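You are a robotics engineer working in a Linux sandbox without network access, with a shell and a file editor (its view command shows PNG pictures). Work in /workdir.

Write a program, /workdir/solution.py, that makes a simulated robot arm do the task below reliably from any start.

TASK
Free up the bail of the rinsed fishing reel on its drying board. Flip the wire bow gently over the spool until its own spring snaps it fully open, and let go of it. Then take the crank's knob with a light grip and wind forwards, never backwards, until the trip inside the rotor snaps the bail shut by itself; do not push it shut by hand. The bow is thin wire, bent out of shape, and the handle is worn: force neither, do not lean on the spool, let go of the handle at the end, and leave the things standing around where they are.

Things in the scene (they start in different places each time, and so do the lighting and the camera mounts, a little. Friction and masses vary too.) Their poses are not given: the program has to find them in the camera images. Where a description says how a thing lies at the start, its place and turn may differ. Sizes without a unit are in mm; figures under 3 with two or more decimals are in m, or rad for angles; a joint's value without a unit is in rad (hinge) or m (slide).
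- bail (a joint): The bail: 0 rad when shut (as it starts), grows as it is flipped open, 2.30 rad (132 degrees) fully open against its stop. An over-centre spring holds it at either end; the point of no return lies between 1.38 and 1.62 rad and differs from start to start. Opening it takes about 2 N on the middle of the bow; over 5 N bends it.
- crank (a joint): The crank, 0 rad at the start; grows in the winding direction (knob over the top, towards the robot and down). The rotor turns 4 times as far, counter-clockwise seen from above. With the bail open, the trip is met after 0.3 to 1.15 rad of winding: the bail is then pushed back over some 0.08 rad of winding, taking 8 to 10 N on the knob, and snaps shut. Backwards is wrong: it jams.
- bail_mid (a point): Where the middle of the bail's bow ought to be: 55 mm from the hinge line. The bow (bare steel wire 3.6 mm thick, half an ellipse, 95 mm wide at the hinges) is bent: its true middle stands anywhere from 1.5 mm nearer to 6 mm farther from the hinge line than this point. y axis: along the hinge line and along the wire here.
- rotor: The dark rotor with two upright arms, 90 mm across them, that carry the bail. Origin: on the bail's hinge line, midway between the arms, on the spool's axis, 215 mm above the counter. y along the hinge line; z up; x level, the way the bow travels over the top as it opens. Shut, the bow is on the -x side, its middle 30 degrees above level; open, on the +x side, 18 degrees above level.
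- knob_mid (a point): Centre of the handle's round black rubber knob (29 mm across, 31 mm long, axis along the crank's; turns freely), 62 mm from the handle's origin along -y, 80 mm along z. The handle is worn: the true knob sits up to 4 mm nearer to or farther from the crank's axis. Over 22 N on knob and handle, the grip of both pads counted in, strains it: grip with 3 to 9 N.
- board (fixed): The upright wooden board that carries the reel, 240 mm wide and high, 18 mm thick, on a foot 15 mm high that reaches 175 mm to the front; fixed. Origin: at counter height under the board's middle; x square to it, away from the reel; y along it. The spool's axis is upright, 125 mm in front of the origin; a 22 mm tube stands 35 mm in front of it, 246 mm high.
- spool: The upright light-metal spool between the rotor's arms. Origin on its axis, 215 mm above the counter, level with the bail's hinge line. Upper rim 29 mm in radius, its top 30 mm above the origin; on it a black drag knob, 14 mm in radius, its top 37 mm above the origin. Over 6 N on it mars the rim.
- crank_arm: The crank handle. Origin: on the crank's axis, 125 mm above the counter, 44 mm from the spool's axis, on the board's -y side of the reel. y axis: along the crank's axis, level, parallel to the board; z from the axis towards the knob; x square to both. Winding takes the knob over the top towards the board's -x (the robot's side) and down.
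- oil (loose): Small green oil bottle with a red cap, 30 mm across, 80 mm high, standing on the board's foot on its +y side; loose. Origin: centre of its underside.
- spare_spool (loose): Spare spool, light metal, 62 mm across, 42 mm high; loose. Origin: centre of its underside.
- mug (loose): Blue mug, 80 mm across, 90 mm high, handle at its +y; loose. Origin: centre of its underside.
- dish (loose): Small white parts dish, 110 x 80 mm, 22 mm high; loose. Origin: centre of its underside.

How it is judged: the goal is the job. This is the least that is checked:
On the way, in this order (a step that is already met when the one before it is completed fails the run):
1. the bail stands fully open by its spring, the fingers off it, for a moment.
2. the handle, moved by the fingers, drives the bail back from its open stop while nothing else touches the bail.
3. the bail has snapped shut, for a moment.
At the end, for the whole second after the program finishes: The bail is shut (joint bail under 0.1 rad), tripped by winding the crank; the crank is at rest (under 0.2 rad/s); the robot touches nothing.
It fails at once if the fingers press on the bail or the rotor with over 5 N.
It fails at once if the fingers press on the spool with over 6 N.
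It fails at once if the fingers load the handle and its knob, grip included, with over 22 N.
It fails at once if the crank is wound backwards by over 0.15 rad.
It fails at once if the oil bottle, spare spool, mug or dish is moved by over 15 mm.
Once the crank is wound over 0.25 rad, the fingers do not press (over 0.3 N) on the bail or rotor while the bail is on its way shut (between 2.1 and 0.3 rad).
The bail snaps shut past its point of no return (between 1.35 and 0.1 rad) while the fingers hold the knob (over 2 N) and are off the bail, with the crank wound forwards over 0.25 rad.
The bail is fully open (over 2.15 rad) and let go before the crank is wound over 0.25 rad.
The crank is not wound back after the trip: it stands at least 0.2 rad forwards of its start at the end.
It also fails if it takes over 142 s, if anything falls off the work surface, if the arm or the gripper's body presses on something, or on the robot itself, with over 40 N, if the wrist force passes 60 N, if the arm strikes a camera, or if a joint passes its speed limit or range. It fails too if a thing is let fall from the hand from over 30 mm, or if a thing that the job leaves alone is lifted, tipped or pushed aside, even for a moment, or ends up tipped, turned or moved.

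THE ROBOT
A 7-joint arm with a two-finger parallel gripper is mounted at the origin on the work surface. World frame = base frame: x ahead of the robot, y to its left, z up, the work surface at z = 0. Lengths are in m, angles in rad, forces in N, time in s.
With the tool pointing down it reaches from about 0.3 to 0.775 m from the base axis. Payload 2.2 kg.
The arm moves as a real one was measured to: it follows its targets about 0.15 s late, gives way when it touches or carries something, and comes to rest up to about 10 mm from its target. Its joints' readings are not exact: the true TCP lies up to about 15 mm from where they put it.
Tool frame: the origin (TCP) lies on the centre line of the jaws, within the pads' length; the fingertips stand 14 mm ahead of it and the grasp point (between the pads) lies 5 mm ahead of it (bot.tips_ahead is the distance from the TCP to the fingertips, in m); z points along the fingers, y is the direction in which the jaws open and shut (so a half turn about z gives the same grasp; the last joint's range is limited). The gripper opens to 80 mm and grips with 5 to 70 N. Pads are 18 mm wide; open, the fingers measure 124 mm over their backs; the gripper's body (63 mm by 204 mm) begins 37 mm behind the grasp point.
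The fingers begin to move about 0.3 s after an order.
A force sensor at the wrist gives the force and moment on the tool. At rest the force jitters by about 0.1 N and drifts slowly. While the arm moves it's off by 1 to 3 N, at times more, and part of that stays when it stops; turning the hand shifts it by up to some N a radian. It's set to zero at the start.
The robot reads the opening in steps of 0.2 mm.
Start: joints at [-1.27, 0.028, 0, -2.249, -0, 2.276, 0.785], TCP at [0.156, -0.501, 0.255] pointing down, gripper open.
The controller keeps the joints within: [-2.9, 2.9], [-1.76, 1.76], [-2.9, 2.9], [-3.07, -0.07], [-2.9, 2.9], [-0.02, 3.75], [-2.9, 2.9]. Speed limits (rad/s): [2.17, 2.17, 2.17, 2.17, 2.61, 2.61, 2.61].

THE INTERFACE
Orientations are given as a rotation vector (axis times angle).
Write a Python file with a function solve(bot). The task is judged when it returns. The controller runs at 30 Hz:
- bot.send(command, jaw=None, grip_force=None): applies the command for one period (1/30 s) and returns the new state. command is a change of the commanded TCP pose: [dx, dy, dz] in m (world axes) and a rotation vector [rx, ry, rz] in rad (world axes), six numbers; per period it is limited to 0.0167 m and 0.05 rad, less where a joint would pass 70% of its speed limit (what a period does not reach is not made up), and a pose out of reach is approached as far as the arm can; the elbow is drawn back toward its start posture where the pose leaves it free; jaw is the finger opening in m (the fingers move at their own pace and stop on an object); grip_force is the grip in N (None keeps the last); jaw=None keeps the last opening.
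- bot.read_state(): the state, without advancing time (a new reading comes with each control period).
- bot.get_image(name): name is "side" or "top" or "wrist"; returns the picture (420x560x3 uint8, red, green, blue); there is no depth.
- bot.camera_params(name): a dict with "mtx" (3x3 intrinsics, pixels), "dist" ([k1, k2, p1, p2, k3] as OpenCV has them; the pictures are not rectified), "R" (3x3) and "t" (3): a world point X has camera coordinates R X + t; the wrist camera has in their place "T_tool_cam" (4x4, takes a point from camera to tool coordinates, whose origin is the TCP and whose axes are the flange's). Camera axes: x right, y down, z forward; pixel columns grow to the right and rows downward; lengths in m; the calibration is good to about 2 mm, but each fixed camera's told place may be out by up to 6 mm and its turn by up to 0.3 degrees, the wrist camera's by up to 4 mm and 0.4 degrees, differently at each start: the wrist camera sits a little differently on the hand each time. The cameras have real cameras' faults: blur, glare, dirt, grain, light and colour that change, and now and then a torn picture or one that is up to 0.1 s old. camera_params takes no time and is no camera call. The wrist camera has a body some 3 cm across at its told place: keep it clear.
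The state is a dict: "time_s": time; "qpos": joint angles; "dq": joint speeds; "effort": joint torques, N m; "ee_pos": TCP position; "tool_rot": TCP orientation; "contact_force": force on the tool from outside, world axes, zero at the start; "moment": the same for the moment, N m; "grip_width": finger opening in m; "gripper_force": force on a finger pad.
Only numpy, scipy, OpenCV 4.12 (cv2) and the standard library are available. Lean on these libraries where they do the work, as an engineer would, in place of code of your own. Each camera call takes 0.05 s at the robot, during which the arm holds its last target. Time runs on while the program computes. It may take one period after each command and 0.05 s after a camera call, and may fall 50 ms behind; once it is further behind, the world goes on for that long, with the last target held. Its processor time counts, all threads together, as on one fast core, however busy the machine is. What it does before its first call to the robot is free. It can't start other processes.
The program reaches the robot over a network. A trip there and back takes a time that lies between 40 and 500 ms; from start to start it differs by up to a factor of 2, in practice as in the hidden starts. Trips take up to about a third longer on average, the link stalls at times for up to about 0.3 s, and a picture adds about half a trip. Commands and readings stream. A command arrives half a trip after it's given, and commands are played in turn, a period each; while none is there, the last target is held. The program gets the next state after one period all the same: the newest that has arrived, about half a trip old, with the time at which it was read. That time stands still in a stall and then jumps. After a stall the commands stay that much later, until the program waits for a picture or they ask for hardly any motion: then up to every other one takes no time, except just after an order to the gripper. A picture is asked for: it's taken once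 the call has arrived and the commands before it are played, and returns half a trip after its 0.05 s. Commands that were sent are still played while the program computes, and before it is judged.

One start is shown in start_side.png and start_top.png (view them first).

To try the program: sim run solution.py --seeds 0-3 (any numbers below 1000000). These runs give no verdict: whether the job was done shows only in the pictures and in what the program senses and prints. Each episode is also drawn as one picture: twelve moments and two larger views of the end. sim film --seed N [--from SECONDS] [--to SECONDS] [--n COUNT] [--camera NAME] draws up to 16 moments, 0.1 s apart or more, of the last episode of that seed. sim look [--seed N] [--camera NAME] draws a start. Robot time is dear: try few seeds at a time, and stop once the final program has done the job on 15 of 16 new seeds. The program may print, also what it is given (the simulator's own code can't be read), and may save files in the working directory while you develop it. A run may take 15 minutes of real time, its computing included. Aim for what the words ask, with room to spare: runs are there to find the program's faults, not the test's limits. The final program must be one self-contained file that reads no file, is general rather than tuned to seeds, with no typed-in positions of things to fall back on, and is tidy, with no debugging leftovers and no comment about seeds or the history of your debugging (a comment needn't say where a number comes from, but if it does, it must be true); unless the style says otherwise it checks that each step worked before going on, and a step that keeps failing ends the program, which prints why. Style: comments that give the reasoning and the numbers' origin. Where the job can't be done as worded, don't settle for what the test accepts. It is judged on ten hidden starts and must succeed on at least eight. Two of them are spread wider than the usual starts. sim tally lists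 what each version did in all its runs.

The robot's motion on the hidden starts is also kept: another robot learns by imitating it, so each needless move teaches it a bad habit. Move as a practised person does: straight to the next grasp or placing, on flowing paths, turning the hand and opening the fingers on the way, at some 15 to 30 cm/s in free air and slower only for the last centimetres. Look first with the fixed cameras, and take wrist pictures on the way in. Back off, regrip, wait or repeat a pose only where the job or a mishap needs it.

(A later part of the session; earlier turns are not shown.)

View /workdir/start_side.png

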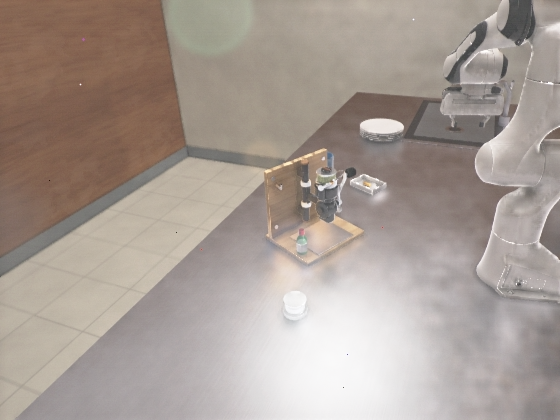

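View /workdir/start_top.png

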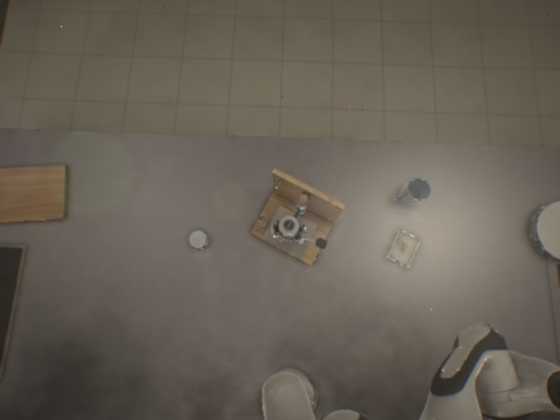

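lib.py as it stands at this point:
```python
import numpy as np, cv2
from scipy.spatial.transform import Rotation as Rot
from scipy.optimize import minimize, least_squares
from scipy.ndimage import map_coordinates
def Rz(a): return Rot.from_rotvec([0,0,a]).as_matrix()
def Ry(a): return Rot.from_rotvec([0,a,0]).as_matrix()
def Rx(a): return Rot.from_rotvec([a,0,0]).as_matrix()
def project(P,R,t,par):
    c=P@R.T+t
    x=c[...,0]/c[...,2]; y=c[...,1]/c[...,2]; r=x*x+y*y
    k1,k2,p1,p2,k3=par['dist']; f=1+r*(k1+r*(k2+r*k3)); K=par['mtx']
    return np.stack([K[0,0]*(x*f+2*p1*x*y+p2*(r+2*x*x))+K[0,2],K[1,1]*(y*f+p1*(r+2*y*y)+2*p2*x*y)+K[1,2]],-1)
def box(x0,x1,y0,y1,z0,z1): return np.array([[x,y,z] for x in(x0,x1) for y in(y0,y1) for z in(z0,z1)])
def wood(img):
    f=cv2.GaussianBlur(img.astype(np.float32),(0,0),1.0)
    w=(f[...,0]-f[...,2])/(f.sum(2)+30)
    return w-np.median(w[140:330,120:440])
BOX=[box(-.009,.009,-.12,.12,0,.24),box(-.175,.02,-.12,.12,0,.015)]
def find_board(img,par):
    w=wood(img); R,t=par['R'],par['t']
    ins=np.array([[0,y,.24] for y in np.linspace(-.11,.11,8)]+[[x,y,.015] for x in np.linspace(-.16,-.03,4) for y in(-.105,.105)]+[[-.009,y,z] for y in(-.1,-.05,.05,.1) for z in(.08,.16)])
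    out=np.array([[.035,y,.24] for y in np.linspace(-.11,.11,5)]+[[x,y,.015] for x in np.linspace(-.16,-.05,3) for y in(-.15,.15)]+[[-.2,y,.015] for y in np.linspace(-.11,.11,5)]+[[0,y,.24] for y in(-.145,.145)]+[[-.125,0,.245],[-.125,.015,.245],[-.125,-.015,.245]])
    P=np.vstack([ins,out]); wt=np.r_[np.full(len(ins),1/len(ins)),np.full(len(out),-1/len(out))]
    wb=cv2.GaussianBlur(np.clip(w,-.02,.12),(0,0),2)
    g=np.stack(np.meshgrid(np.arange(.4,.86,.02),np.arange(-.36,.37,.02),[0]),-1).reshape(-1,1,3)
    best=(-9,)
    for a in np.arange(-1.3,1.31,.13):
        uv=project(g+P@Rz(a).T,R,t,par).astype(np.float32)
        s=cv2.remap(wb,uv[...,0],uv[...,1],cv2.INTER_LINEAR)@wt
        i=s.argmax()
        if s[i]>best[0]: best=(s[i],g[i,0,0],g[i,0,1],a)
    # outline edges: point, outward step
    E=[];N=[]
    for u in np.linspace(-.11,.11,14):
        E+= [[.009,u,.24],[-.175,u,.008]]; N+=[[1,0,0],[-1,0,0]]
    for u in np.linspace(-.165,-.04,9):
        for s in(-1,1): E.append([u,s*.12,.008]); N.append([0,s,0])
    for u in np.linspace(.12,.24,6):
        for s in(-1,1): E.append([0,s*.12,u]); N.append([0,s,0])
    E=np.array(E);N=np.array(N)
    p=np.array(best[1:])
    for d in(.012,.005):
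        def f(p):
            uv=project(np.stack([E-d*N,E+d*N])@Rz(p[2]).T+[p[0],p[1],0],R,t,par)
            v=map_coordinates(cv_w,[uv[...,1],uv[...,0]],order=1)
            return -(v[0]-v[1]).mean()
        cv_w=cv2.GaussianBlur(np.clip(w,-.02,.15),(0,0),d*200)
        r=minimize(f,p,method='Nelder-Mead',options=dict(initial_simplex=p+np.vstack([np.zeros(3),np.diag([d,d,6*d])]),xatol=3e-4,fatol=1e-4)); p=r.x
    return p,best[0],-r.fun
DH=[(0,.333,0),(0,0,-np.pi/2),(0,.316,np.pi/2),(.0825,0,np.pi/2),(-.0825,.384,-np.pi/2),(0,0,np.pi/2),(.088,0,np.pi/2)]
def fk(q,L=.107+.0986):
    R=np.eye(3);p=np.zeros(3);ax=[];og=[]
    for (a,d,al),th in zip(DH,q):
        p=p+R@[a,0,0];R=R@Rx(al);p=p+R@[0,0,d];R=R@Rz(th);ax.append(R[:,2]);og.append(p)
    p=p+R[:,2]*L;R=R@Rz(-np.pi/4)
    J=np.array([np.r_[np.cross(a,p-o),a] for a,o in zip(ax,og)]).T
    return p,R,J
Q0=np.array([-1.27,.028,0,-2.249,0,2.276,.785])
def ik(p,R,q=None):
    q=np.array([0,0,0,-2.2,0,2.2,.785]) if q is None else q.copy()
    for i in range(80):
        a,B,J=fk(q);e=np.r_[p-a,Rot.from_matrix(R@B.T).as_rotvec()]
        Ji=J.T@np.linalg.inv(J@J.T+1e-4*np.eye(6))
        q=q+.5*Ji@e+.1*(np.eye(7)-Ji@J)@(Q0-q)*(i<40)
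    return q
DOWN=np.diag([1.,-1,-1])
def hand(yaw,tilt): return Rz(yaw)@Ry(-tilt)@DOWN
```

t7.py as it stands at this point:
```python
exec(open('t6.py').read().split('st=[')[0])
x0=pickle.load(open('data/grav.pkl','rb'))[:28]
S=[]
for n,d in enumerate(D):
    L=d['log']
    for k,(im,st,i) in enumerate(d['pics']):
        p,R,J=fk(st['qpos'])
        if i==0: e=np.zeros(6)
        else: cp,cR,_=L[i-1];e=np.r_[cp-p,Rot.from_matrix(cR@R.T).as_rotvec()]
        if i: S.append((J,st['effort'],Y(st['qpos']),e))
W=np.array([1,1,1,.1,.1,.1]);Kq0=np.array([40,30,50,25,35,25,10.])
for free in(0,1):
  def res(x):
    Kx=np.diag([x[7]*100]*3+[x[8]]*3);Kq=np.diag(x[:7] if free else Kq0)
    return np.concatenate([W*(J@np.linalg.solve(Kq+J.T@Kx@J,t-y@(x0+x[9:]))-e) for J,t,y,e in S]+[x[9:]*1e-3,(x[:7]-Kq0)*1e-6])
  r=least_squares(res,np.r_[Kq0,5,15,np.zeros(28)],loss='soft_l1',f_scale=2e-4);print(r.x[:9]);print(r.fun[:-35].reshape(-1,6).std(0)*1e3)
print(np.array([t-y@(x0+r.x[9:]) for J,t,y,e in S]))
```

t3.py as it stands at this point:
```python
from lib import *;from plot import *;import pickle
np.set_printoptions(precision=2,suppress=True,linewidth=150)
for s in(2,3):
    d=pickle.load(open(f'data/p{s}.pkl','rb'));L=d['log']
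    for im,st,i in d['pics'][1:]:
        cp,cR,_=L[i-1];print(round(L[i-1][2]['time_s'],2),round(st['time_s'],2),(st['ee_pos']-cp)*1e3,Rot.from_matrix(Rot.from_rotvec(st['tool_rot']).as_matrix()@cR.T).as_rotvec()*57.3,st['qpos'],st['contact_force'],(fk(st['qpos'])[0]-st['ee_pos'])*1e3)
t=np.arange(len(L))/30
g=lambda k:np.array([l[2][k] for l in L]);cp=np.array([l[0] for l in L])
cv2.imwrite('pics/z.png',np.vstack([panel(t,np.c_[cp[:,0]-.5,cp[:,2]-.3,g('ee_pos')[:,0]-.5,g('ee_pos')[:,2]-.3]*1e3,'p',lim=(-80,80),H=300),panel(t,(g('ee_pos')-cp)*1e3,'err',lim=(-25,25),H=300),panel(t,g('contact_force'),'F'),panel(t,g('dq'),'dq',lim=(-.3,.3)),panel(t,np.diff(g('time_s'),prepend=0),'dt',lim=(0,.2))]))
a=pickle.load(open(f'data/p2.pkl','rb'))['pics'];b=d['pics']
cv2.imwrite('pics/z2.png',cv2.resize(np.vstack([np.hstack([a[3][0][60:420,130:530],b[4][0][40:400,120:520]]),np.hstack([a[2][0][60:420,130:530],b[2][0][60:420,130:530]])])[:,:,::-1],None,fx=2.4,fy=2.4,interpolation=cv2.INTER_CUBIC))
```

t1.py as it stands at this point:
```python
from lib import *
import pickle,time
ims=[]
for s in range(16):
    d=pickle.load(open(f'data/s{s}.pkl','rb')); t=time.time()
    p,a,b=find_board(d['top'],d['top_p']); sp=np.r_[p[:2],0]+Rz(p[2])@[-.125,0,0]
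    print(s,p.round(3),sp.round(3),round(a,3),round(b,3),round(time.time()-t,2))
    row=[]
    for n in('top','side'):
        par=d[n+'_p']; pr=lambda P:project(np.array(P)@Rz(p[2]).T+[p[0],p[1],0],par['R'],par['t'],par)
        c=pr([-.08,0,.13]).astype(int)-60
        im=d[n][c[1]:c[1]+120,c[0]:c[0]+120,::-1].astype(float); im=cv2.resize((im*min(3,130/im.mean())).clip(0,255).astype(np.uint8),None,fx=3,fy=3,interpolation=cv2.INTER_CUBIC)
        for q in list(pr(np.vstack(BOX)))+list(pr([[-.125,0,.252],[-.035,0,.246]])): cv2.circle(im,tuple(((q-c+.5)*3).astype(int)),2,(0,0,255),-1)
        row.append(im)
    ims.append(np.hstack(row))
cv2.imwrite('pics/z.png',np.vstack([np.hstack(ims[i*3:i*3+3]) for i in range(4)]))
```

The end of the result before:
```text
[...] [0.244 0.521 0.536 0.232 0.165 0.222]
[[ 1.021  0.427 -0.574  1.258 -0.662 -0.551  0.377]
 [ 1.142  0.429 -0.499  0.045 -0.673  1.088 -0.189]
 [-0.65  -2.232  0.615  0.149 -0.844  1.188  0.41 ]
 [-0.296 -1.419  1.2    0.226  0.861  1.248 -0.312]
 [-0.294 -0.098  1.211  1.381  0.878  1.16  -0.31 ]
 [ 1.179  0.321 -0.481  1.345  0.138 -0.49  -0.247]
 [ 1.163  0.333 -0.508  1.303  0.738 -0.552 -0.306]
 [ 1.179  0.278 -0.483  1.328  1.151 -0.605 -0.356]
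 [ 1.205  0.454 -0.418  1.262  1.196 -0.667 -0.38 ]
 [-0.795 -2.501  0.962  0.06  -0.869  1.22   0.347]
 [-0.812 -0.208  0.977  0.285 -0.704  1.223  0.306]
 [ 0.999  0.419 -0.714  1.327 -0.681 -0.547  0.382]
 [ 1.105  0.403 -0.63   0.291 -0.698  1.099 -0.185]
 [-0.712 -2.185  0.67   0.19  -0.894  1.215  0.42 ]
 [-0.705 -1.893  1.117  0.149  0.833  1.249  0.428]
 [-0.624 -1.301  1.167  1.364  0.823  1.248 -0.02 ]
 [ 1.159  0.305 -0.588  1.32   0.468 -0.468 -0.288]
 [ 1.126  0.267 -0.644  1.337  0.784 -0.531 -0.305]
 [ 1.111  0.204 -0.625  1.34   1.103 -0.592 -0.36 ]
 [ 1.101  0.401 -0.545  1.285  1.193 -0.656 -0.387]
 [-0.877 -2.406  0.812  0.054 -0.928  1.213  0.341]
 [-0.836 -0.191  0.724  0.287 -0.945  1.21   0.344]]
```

```bash
cd /workdir; python3 - <<'E'
s=open('lib.py').read()
a=s.index('def Rz');b=s.index('def project')
s=s[:a]+'''def Rz(a): c,s=np.cos(a),np.sin(a); return np.array([[c,-s,0],[s,c,0],[0,0,1]])
def Ry(a): c,s=np.cos(a),np.sin(a); return np.array([[c,0,s],[0,1,0],[-s,0,c]])
def Rx(a): c,s=np.cos(a),np.sin(a); return np.array([[1,0,0],[0,c,-s],[0,s,c]])
def rlog(R): return cv2.Rodrigues(R)[0].ravel()
def rexp(w): return cv2.Rodrigues(np.asarray(w,float))[0]
'''+s[b:]
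s=s.replace("J=np.array([np.r_[np.cross(a,p-o),a] for a,o in zip(ax,og)]).T","ax=np.array(ax);J=np.hstack([np.cross(ax,p-np.array(og)),ax]).T")
open('lib.py','w').write(s)
E
cat > t8.py <<'E'
exec(open('t7.py').read().split('print(np.array([t-')[0])
Kq=np.diag(r.x[:7]);Kx=np.diag([r.x[7]*100]*3+[r.x[8]]*3);xg=x0+r.x[9:]
QT=[np.array([st['qpos']+np.linalg.solve(Kq+fk(st['qpos'])[2].T@Kx@fk(st['qpos'])[2],st['effort']-Y(st['qpos'])@xg) for _,st,i in d['pics'][1:]]) for d in D]
def simq(n,w,lam,its=1,W=np.ones(7)):
    d=D[n];q=d['pics'][0][1]['qpos'].copy();out=[]
    for cp,cR,_ in d['log']:
        for it in range(its):
            p,R,J=fk(q);e=np.r_[cp-p,rlog(cR@R.T)]
            Ji=(W[:,None]*J.T)@np.linalg.inv(J@(W[:,None]*J.T)+lam**2*np.eye(6))
            q=q+Ji@e+(np.eye(7)-Ji@J)@(w*(Q0-q))
        out.append(q)
    return np.array([out[i-1] for _,st,i in d['pics'][1:]])-QT[n]
for name,m in(('3',np.eye(7)[2]),('2-6',np.array([0,1,1,1,1,1,0])),('2-7',np.array([0,1,1,1,1,1,1])),('35',np.array([0,0,1,0,1,0,0])),('234',np.array([0,1,1,1,0,0,0]))):
    r=least_squares(lambda x:np.r_[simq(0,m*x[0],.003).ravel(),simq(1,m*x[0],.003).ravel()],[.03],max_nfev=6,diff_step=1e-2);print(name,r.x,r.fun.std(),r.fun.reshape(-1,7)[:,2])
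r=least_squares(lambda x:np.r_[simq(0,x,.003).ravel(),simq(1,x,.003).ravel()],[.001,.02,.02,.02,.02,.02,.001],max_nfev=10,diff_step=1e-2,bounds=(0,.5));print(r.x,r.fun.std(),r.fun.reshape(-1,7)[:,2])
E
time python3 t8.py
```

```text
[40.    30.    50.    25.    35.    25.    10.     8.343  9.317]
[0.793 1.03  0.478 0.221 0.216 0.163]
[51.325 45.484 81.89  47.641 38.733 24.879 13.217  4.113  6.416]
[0.244 0.521 0.536 0.232 0.165 0.222]
3 [0.022] 0.025900481305128994 [ 0.069  0.075  0.037  0.006  0.004 -0.017 -0.019 -0.01  -0.008  0.005  0.005  0.053  0.065  0.024  0.007  0.006 -0.083 -0.082 -0.053 -0.036 -0.008 -0.006]
2-6 [0.024] 0.04059201247978073 [-0.008 -0.005  0.003 -0.005 -0.014  0.061  0.034  0.018  0.004  0.011  0.009 -0.007 -0.005  0.003  0.008  0.01   0.092  0.056  0.032  0.014  0.013  0.009]
2-7 [0.025] 0.11605853888097746 [ 0.006  0.017  0.063 -0.037 -0.054  0.174  0.134  0.077  0.024  0.083  0.121  0.024  0.042  0.097  0.017  0.021  0.252  0.214  0.135  0.059  0.151  0.236]
35 [0.027] 0.03946137778898238 [-0.006 -0.01   0.011 -0.006 -0.012  0.049  0.02   0.002 -0.008  0.007  0.007 -0.002 -0.004  0.022  0.008  0.009  0.09   0.057  0.025  0.006  0.01   0.008]
234 [0.02] 0.02604638324656702 [ 0.062  0.075  0.037  0.006  0.001  0.001  0.001  0.01   0.007  0.011  0.009  0.046  0.059  0.016  0.007  0.006 -0.087 -0.086 -0.054 -0.035 -0.008 -0.007]
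[0.    0.    0.025 0.361 0.051 0.    0.   ] 0.006840169287949915 [-0.004 -0.005  0.007  0.006  0.002  0.002 -0.001 -0.004 -0.007  0.009  0.007 -0.     0.002  0.011  0.007  0.006 -0.021 -0.008 -0.005 -0.005  0.008  0.009]

real	0m24.658s
user	0m25.069s
sys	0m0.057s
```

```bash
cd /workdir; cat >> lib.py <<'E'
E
cat > t9.py <<'E'
from lib import *;import pickle
d=pickle.load(open('data/p3.pkl','rb'));wp=d['wp'];T=wp['T_tool_cam'];print(repr(T))
Rc=T[:3,:3].T;tc=-Rc@T[:3,3]
# rectify onto the plane x=8.8mm of the tool frame, 20 px/mm
out=[]
for k in(2,3,4):
    im,st,_=d['pics'][k];w=st['grip_width'];print(w)
    row=[]
    for s in(-1,1):
        y,z=np.meshgrid(s*(w/2+.008)+np.arange(-400,400)/25000,.018-np.arange(700)/25000)
        uv=project(np.stack([np.full_like(y,.0088),y,z],-1),Rc,tc,wp).astype(np.float32)
        o=cv2.remap(im,uv[...,0],uv[...,1],cv2.INTER_CUBIC)[:,:,::-1].copy()
        for g in range(-15,16,5): cv2.putText(o,str(g+8*s),(400+g*25-8,20),0,.5,(0,0,255));cv2.line(o,(400+g*25,25),(400+g*25,50),(0,0,255))
        for g in range(-8,18,2): cv2.putText(o,str(g),(0,(18-g)*25+5),0,.5,(0,0,255));cv2.line(o,(25,(18-g)*25),(50,(18-g)*25),(0,0,255))
        row.append(o)
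    out.append(np.hstack(row))
cv2.imwrite('pics/z.png',np.vstack(out))
ims=[pickle.load(open(f'data/s{s}.pkl','rb'))['wrist'][290:,:,::-1] for s in range(16)]
cv2.imwrite('pics/z2.png',cv2.resize(np.vstack([np.hstack(ims[i*2:i*2+2]) for i in range(8)]),None,fx=1.5,fy=1.5))
E
python3 t9.py
```

View /workdir/pics/z.png

View /workdir/pics/z2.png

```text
array([[-1.12046309e-03, -9.32664801e-01, -3.60742447e-01,
         7.88424444e-02],
       [ 9.99999372e-01, -1.03612133e-03, -4.27198109e-04,
        -2.70959412e-03],
       [ 2.46596946e-05, -3.60742700e-01,  9.32665376e-01,
        -7.88328528e-02],
       [ 0.00000000e+00,  0.00000000e+00,  0.00000000e+00,
         1.00000000e+00]])
0.080523
0.030015
0.000414
```

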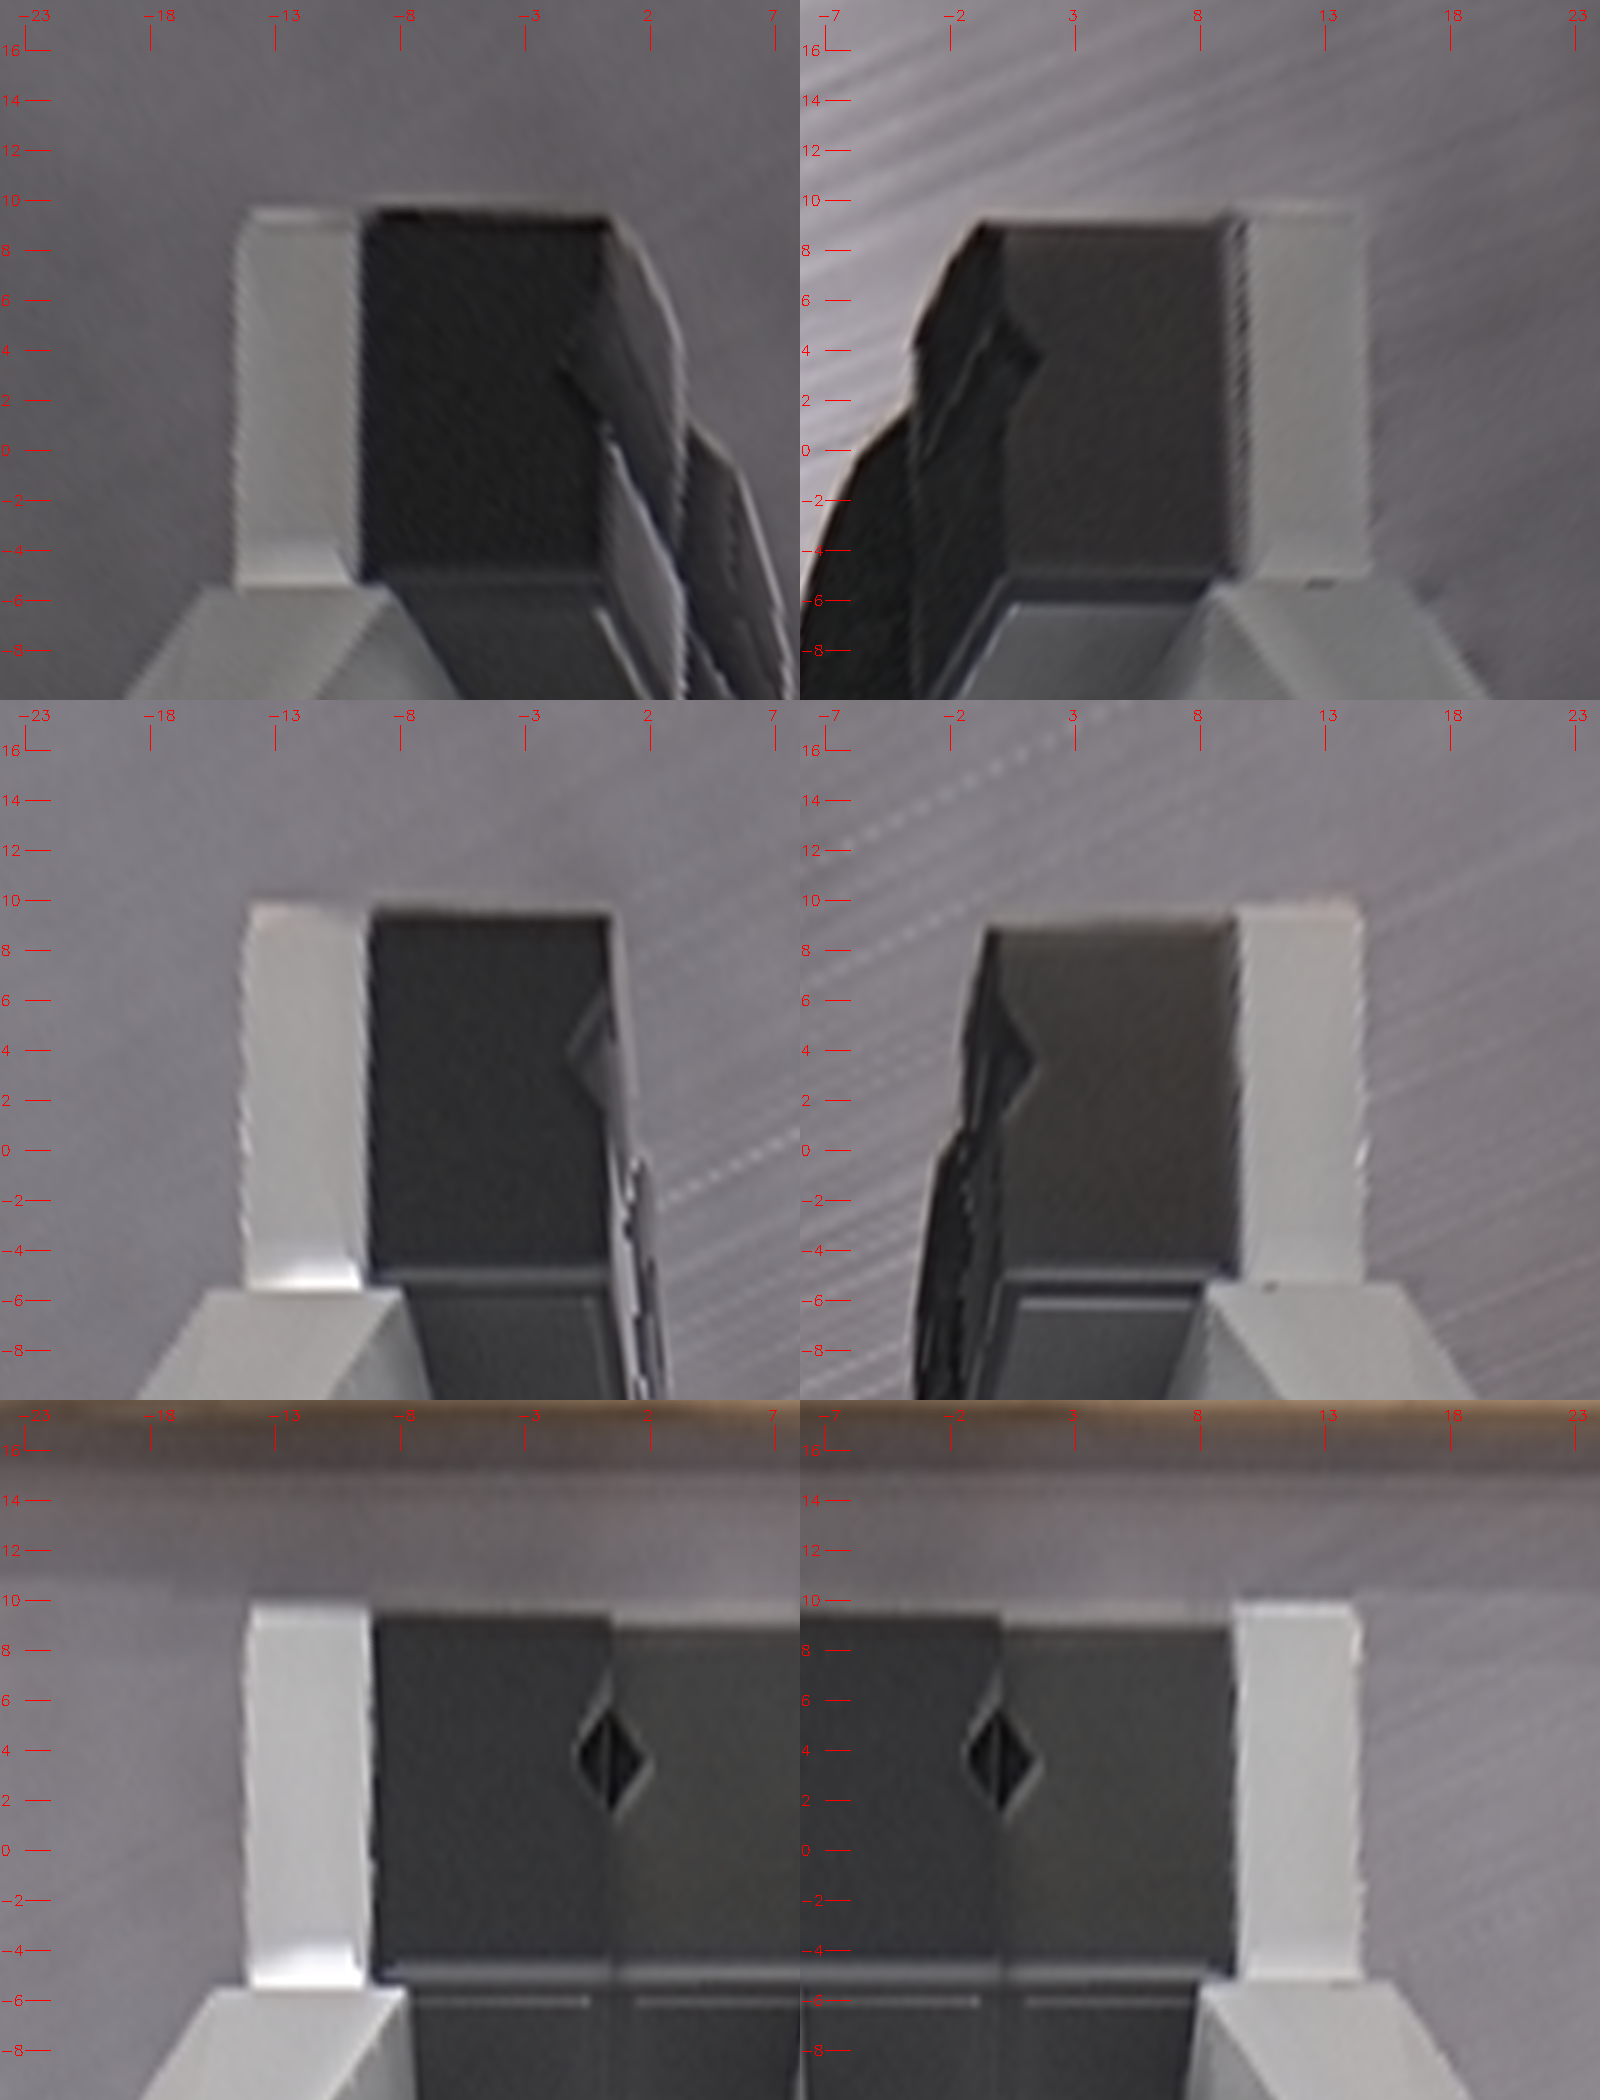

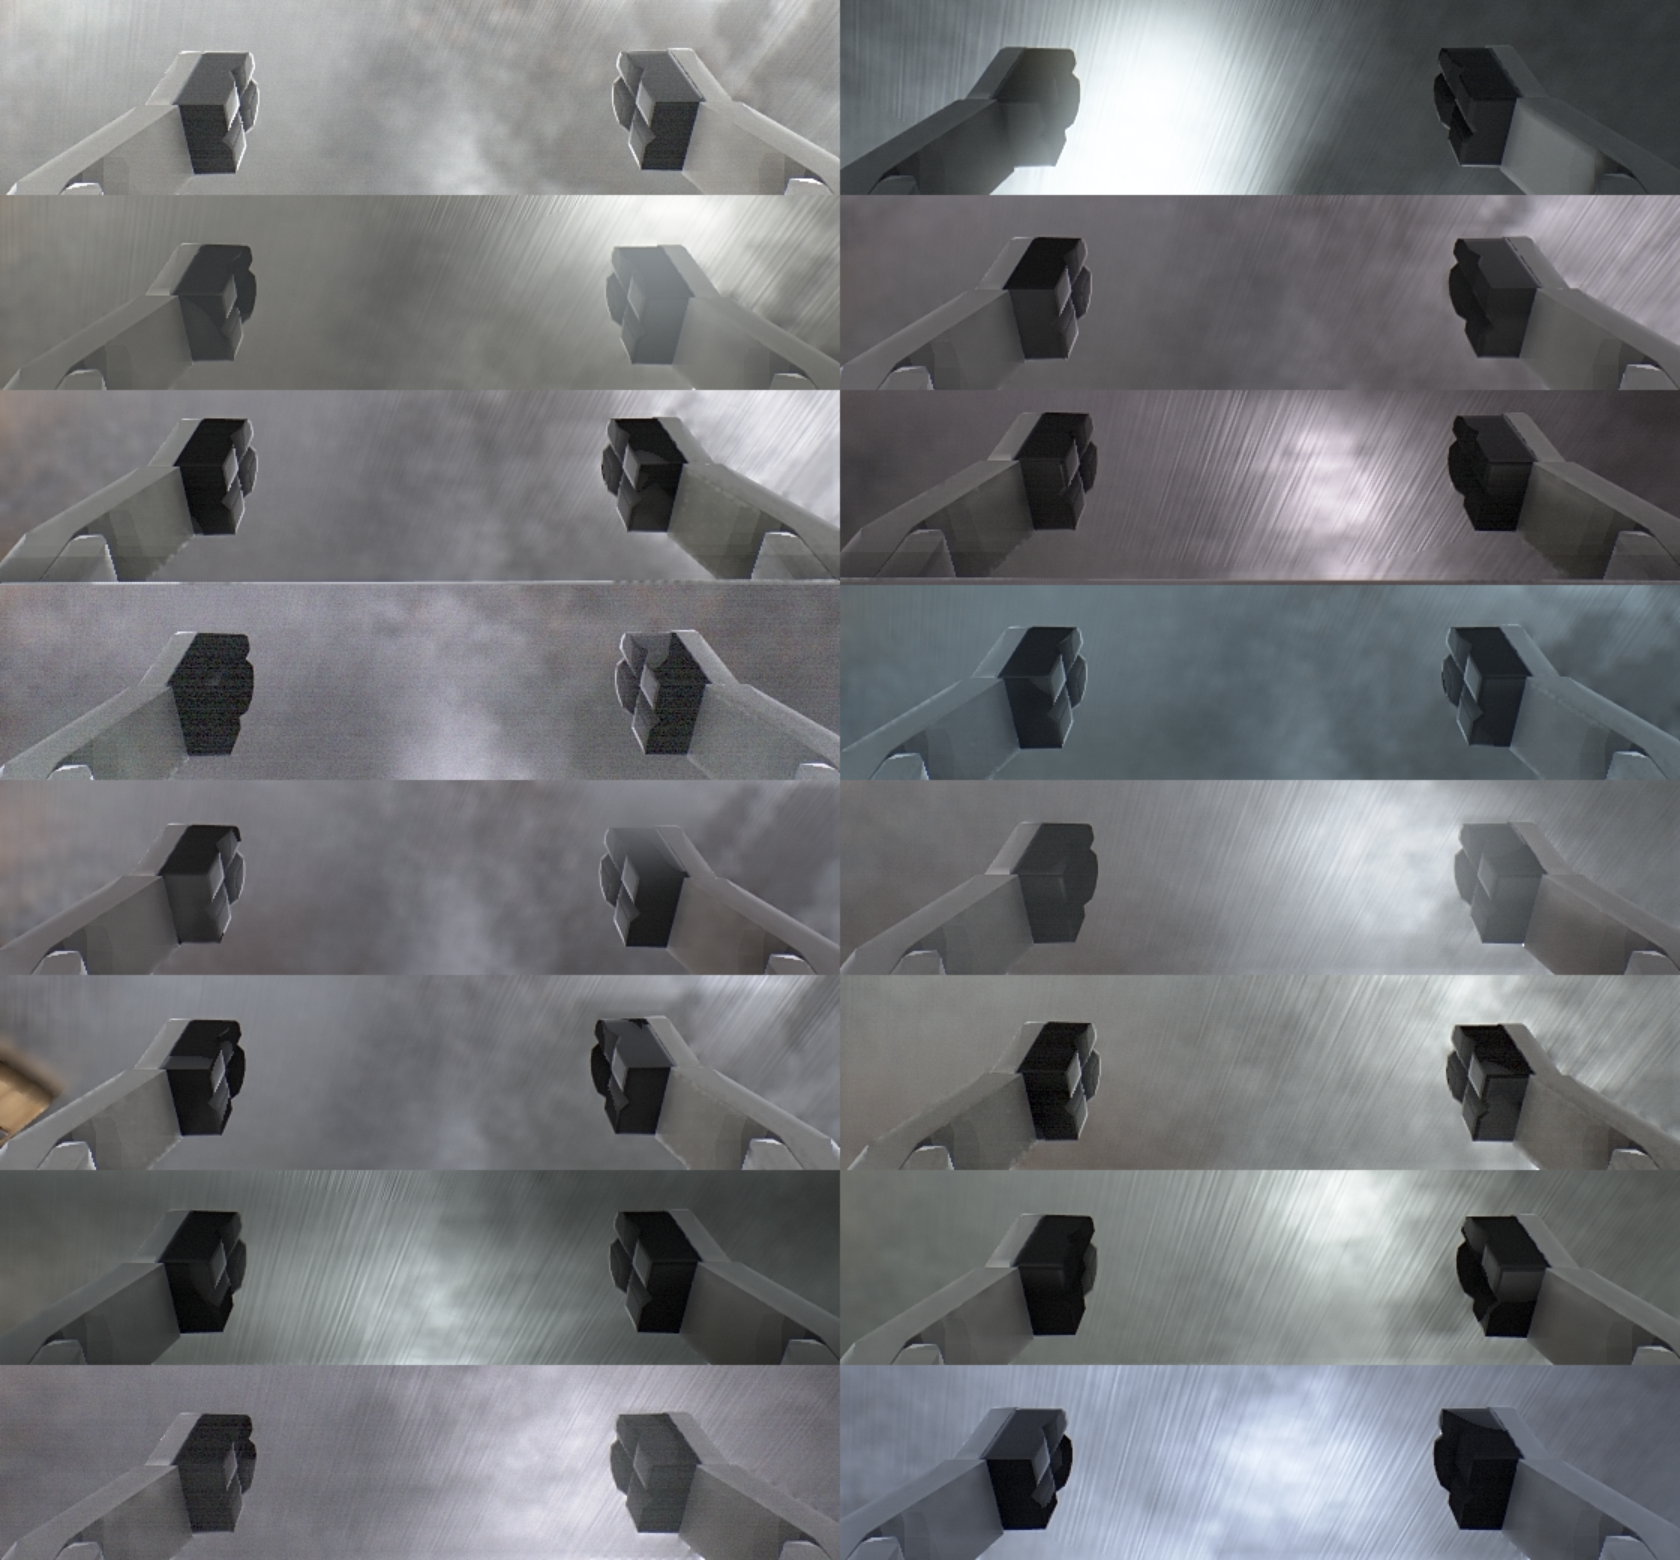

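```bash
cd /workdir; cat >> lib.py <<'E'
def sample(img,uv):
    sh=uv.shape[:-1]; m=uv.reshape(-1,sh[-1],2).astype(np.float32)
    return cv2.remap(img,m,None,cv2.INTER_LINEAR,borderMode=cv2.BORDER_REPLICATE).reshape(sh+img.shape[2:])
def line(a,b,n): 
    P=np.linspace(a,b,n); return np.stack([P,P+(np.array(b)-a)*1e-2],0)
def normals(uv):
    t=uv[1]-uv[0]; t=t/np.linalg.norm(t,axis=-1,keepdims=True); return np.stack([t[...,1],-t[...,0]],-1)
def find_edges(img,uv,n,reach):
    """img 2-D: rising edge along n. img 3-D: any colour edge"""
    s=np.arange(-reach-1,reach+1.01,.5)
    v=sample(img,uv[:,None]+s[:,None]*n[:,None]); g=v[:,2:]-v[:,:-2]
    if g.ndim==3: g=np.linalg.norm(g,axis=2)
    s=s[1:-1]; i=(g*np.exp(-.5*(s/reach)**2))[:,1:-1].argmax(1)+1; k=np.arange(len(i))
    a,b,c=g[k,i-1],g[k,i],g[k,i+1]
    off=s[i]+.5*np.clip(.5*(a-c)/np.minimum(a-2*b+c,-1e-6),-1,1)
    ok=(uv>4).all(1)&(uv<[555,415]).all(1)
    return off,np.maximum(b,0)*ok
def grey(im,s=.8): return cv2.GaussianBlur(im.astype(np.float32).mean(2),(0,0),s)
def pad_model(w,g):
    z1,y1,y2,z2,x2=g
    out=[]
    for s in(1,-1):
        P=np.concatenate([line([.0088,.002,z1],[.0088,.008,z1],8),line([.0088,y1,.007],[.0088,y1,-.003],10),line([.005,y2,z2],[-.007,y2,z2],10),line([x2,.007,z2],[x2,.002,z2],8)],1)
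        P=(P+[0,w/2,0])*[1,s,1]
        out.append(P if s>0 else np.stack([P[0],2*P[0]-P[1]]))
    return np.concatenate(out,1)
E
cat > t10.py <<'E'
from lib import *;import pickle
np.set_printoptions(precision=2,suppress=True,linewidth=170)
obs=[]
for s in range(16):
    d=pickle.load(open(f'data/s{s}.pkl','rb'));obs.append((s,d['wrist'],d['state']['grip_width']));wp=d['wrist_p']
for s in(2,3):
    d=pickle.load(open(f'data/p{s}.pkl','rb'))
    for k in(2,3,4,10): obs.append((s,d['pics'][k][0],d['pics'][k][1]['grip_width']))
T=wp['T_tool_cam'];Rc=T[:3,:3].T
def uvof(w,g,c): return project(pad_model(w,g)-T[:3,3]-c,Rc,0,wp)
g=np.array([.0105,.0094,.0083,-.005,-.0088]);C=np.zeros((16,3))
G=[grey(o[1]) for o in obs]
for s in range(16):
    im=grey(obs[s][1],1.2);best=-1e9
    gr=np.stack(np.meshgrid(*[np.arange(-.005,.0051,.001)]*3),-1).reshape(-1,3)
    n=normals(uvof(obs[s][2],g,C[s]));uv=project(pad_model(obs[s][2],g)[0]-T[:3,3]-gr[:,None],Rc,0,wp)
    sc=np.tanh((sample(im,uv+1.5*n)-sample(im,uv-1.5*n))/20).mean(1);C[s]=gr[sc.argmax()]
for it in range(4):
    M=[]
    for (s,im,w),gi in zip(obs,G):
        uv=uvof(w,g,C[s]);n=normals(uv);o,st=find_edges(gi,uv[0],n,4 if it<2 else 2);M.append((uv[0]+o[:,None]*n,n,st/(st+2)))
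    def res(x):
        c=x[5:].reshape(16,3)/1e3
        return np.concatenate([((uvof(w,x[:5]/1e3,c[s])[0]-m)*n).sum(1)*wt for (s,im,w),(m,n,wt) in zip(obs,M)]+[x[5:]/2*.3])
    r=least_squares(res,np.r_[g,C.ravel()]*1e3,loss='soft_l1',f_scale=.5);g=r.x[:5]/1e3;C=r.x[5:].reshape(16,3)/1e3
print(g*1e3);print(np.c_[C*1e3,np.linalg.norm(C,axis=1)*1e3]);print(C.mean(0)*1e3,C.std(0)*1e3);print(r.fun[:-48].reshape(-1,72).std(1))
pickle.dump((g,C),open('data/pads.pkl','wb'))
E
time python3 t10.py
```

```text
[ 9.41  9.2   7.79 -5.32 -8.2 ]
[[ 2.23 -1.16  0.55  2.57]
 [ 1.15  2.85  0.14  3.08]
 [ 2.8  -0.23 -0.84  2.93]
 [-0.8  -0.09  1.07  1.33]
 [-0.74  0.11 -3.79  3.86]
 [-2.89 -0.75 -2.52  3.91]
 [-0.35 -1.1   2.25  2.53]
 [-0.34  1.33  0.33  1.42]
 [ 0.9   1.81  0.24  2.04]
 [-0.19 -1.36  0.52  1.47]
 [ 2.6   2.74 -2.54  4.55]
 [ 3.03 -0.72 -1.58  3.49]
 [-1.71  0.42  1.73  2.47]
 [-0.11 -1.69  1.14  2.04]
 [ 1.48 -0.83  0.21  1.71]
 [-1.31  3.76  1.87  4.4 ]]
[ 0.36  0.32 -0.08] [1.68 1.63 1.68]
[0.72 0.42 0.67 0.59 0.45 0.61 0.44 0.45 1.   0.33 0.53 0.64 0.27 0.53 0.32 0.29 0.71 0.35 0.37 0.63 0.37 0.35 0.36 0.45]

real	0m5.542s
user	0m11.393s
sys	0m0.111s
```

```bash
cd /workdir; cat > t11.py <<'E'
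from lib import *;import pickle
np.set_printoptions(precision=2,suppress=True,linewidth=170)
g,C=pickle.load(open('data/pads.pkl','rb'))
def circle(c,r,n,a0=0,a1=2*np.pi):
    a=np.linspace(a0,a1,n,endpoint=False)+np.array([[0],[.01]])
    return np.stack([c[0]+r*np.cos(a),c[1]+r*np.sin(a),c[2]+0*a],-1)
def rev(P): return np.stack([P[0],2*P[0]-P[1]])
def cam(st,wp,c):
    T=wp['T_tool_cam'];R=rexp(st['tool_rot']);return st['ee_pos']+R@(T[:3,3]+c),R@T[:3,:3]
def model(G):
    rr,rz,cr,cz,bl,bw,bz,fx,fy=G
    return [circle([0,0,rz],rr,72),circle([.09,0,cz],cr,36),
     np.concatenate([line([-bl*.8,-bw,bz],[bl*.8,-bw,bz],8),line([bl*.8,bw,bz],[-bl*.8,bw,bz],8),line([bl,-bw/3,bz],[bl,bw/3,bz],3),line([-bl,bw/3,bz],[-bl,-bw/3,bz],3)],1),
     np.concatenate([line([-.045,-fy,-.2],[.11,-fy,-.2],20),line([.11,fy,-.2],[-.045,fy,-.2],20),line([.116,-.12,-.19],[.116,-.12,.02],20),line([.116,.12,.02],[.116,.12,-.19],20),line([fx,.115,-.2],[fx,-.115,-.2],20)],1)]
G0=np.array([.029,.030,.0115,.031,.011,.0017,.039,-.05,.12])
if __name__=='__main__':
  out=[]
  for s in(2,3):
    d=pickle.load(open(f'data/p{s}.pkl','rb'));wp=d['wp']
    for k in range(1,9):
        im,st,_=d['pics'][k];o,Rw=cam(st,wp,C[s]);B=Rz(d['b'][2]);S=d['S']
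        def uvof(P,x): return project(P@(rexp(x[3:]/1e3)@B).T+S+x[:3]/1e3-o,Rw.T,0,wp)
        gi=grey(im);f=cv2.GaussianBlur(im.astype(np.float32),(0,0),.8);wd=-300*wood(im)
        gr=np.stack(np.meshgrid(*[np.arange(-30,31,2.)]*2,[-12,0,12]),-1).reshape(-1,3)
        ring=lambda r,z:sample(grey(im,1.5),project(circle([0,0,z],r,16)[0]+S+gr[:,None]/1e3-o,Rw.T,0,wp))
        sc=np.tanh((ring(.02,.031)-ring(.011,.037))/40).mean(1);x=np.r_[gr[sc.argmax()],0,0,0]
        Ms=model(G0)
        for reach in(10,6,3,2):
            E=[]
            for P,I in zip(Ms,(f,f,wd,wd)):
                uv=uvof(P,x);n=-normals(uv);of,stn=find_edges(I,uv[0],n,reach);E.append((P[0],uv[0]+of[:,None]*n,n,stn/(stn+3)))
            P,m,n,wt=[np.concatenate(a) for a in zip(*E)]
            r=least_squares(lambda x:np.r_[((uvof(P,x)-m)*n).sum(1)*wt,x[3:]/50],x,loss='cauchy',f_scale=reach/4);x=r.x
        print(s,k,x,[round(float(np.median(((uvof(P,x)-m)*n).sum(1)[wt>.5])),2) if (wt>.5).any() else 0 for P,m,n,wt in E])
        v=cv2.resize(im[:,:,::-1],None,fx=2,fy=2,interpolation=cv2.INTER_CUBIC)
        for P in Ms:
            for q in uvof(P[0],x): cv2.circle(v,tuple(np.round((q*2+.5)*8).astype(int)),10,(0,0,255),-1,cv2.LINE_AA,3)
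        if k in(2,4,7): out.append(v[:680,150:1050])
  cv2.imwrite('pics/z.png',np.hstack([np.vstack(out[:3]),np.vstack(out[3:])]))
E
python3 t11.py
```

View /workdir/pics/z.png

```text
2 1 [  0.54  -8.97   1.77 -21.17 -27.32  -0.39] [0.31, -1.31, -0.99, -0.39]
2 2 [  1.27  -8.39   1.79 -16.73 -35.68   7.05] [0.14, 0, -0.53, -0.5]
2 3 [ -0.24  -3.19   3.47  -5.29 -11.48  -1.47] [0.04, -1.93, -0.9, -0.12]
2 4 [ -2.26  -1.3    3.56  -4.29 -13.48  21.67] [0.01, 0, -0.46, 0.15]
2 5 [ -2.19  -1.42   3.5   -4.82 -13.39  22.35] [0.02, 0, -0.48, 0.13]
2 6 [  0.31  -3.15   2.36  -4.41 -37.92   8.14] [0.21, 1.67, -0.75, -0.23]
2 7 [  0.44  -5.85   3.02  -7.91 -40.26   3.9 ] [0.33, 0.22, -0.48, -0.29]
2 8 [  2.36  -8.37   6.29 -15.09 -24.29   1.3 ] [1.18, -0.47, 0.39, 0.12]
3 1 [  2.79  -2.94   3.28 -20.31 -19.97  -3.63] [0.08, -0.93, -1.47, -0.08]
3 2 [  3.74  -1.87   0.03 -22.38 -27.64   3.24] [0.19, 0, -1.32, -0.35]
3 3 [ 3.29  3.02  4.13 -6.11 -9.72 12.03] [0.05, 0, -0.73, 0.08]
3 4 [ 0.82  5.79  3.9  -2.92 -7.23 20.82] [-0.1, 0, -0.69, 0.18]
3 5 [ 1.37  5.45  3.33 -2.02 -6.2  18.21] [-0.17, 0, -0.65, 0.18]
3 6 [  3.93   2.7    2.95 -12.39 -34.43   3.99] [0.15, 1.39, -0.91, 0.16]
3 7 [  3.91   0.07   3.26 -13.42 -33.73  -1.05] [0.4, -0.23, -1.0, -0.05]
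3 8 [  3.98  -2.59   5.86 -16.74 -23.57  -2.49] [0.51, -1.41, -1.55, 0.25]
```

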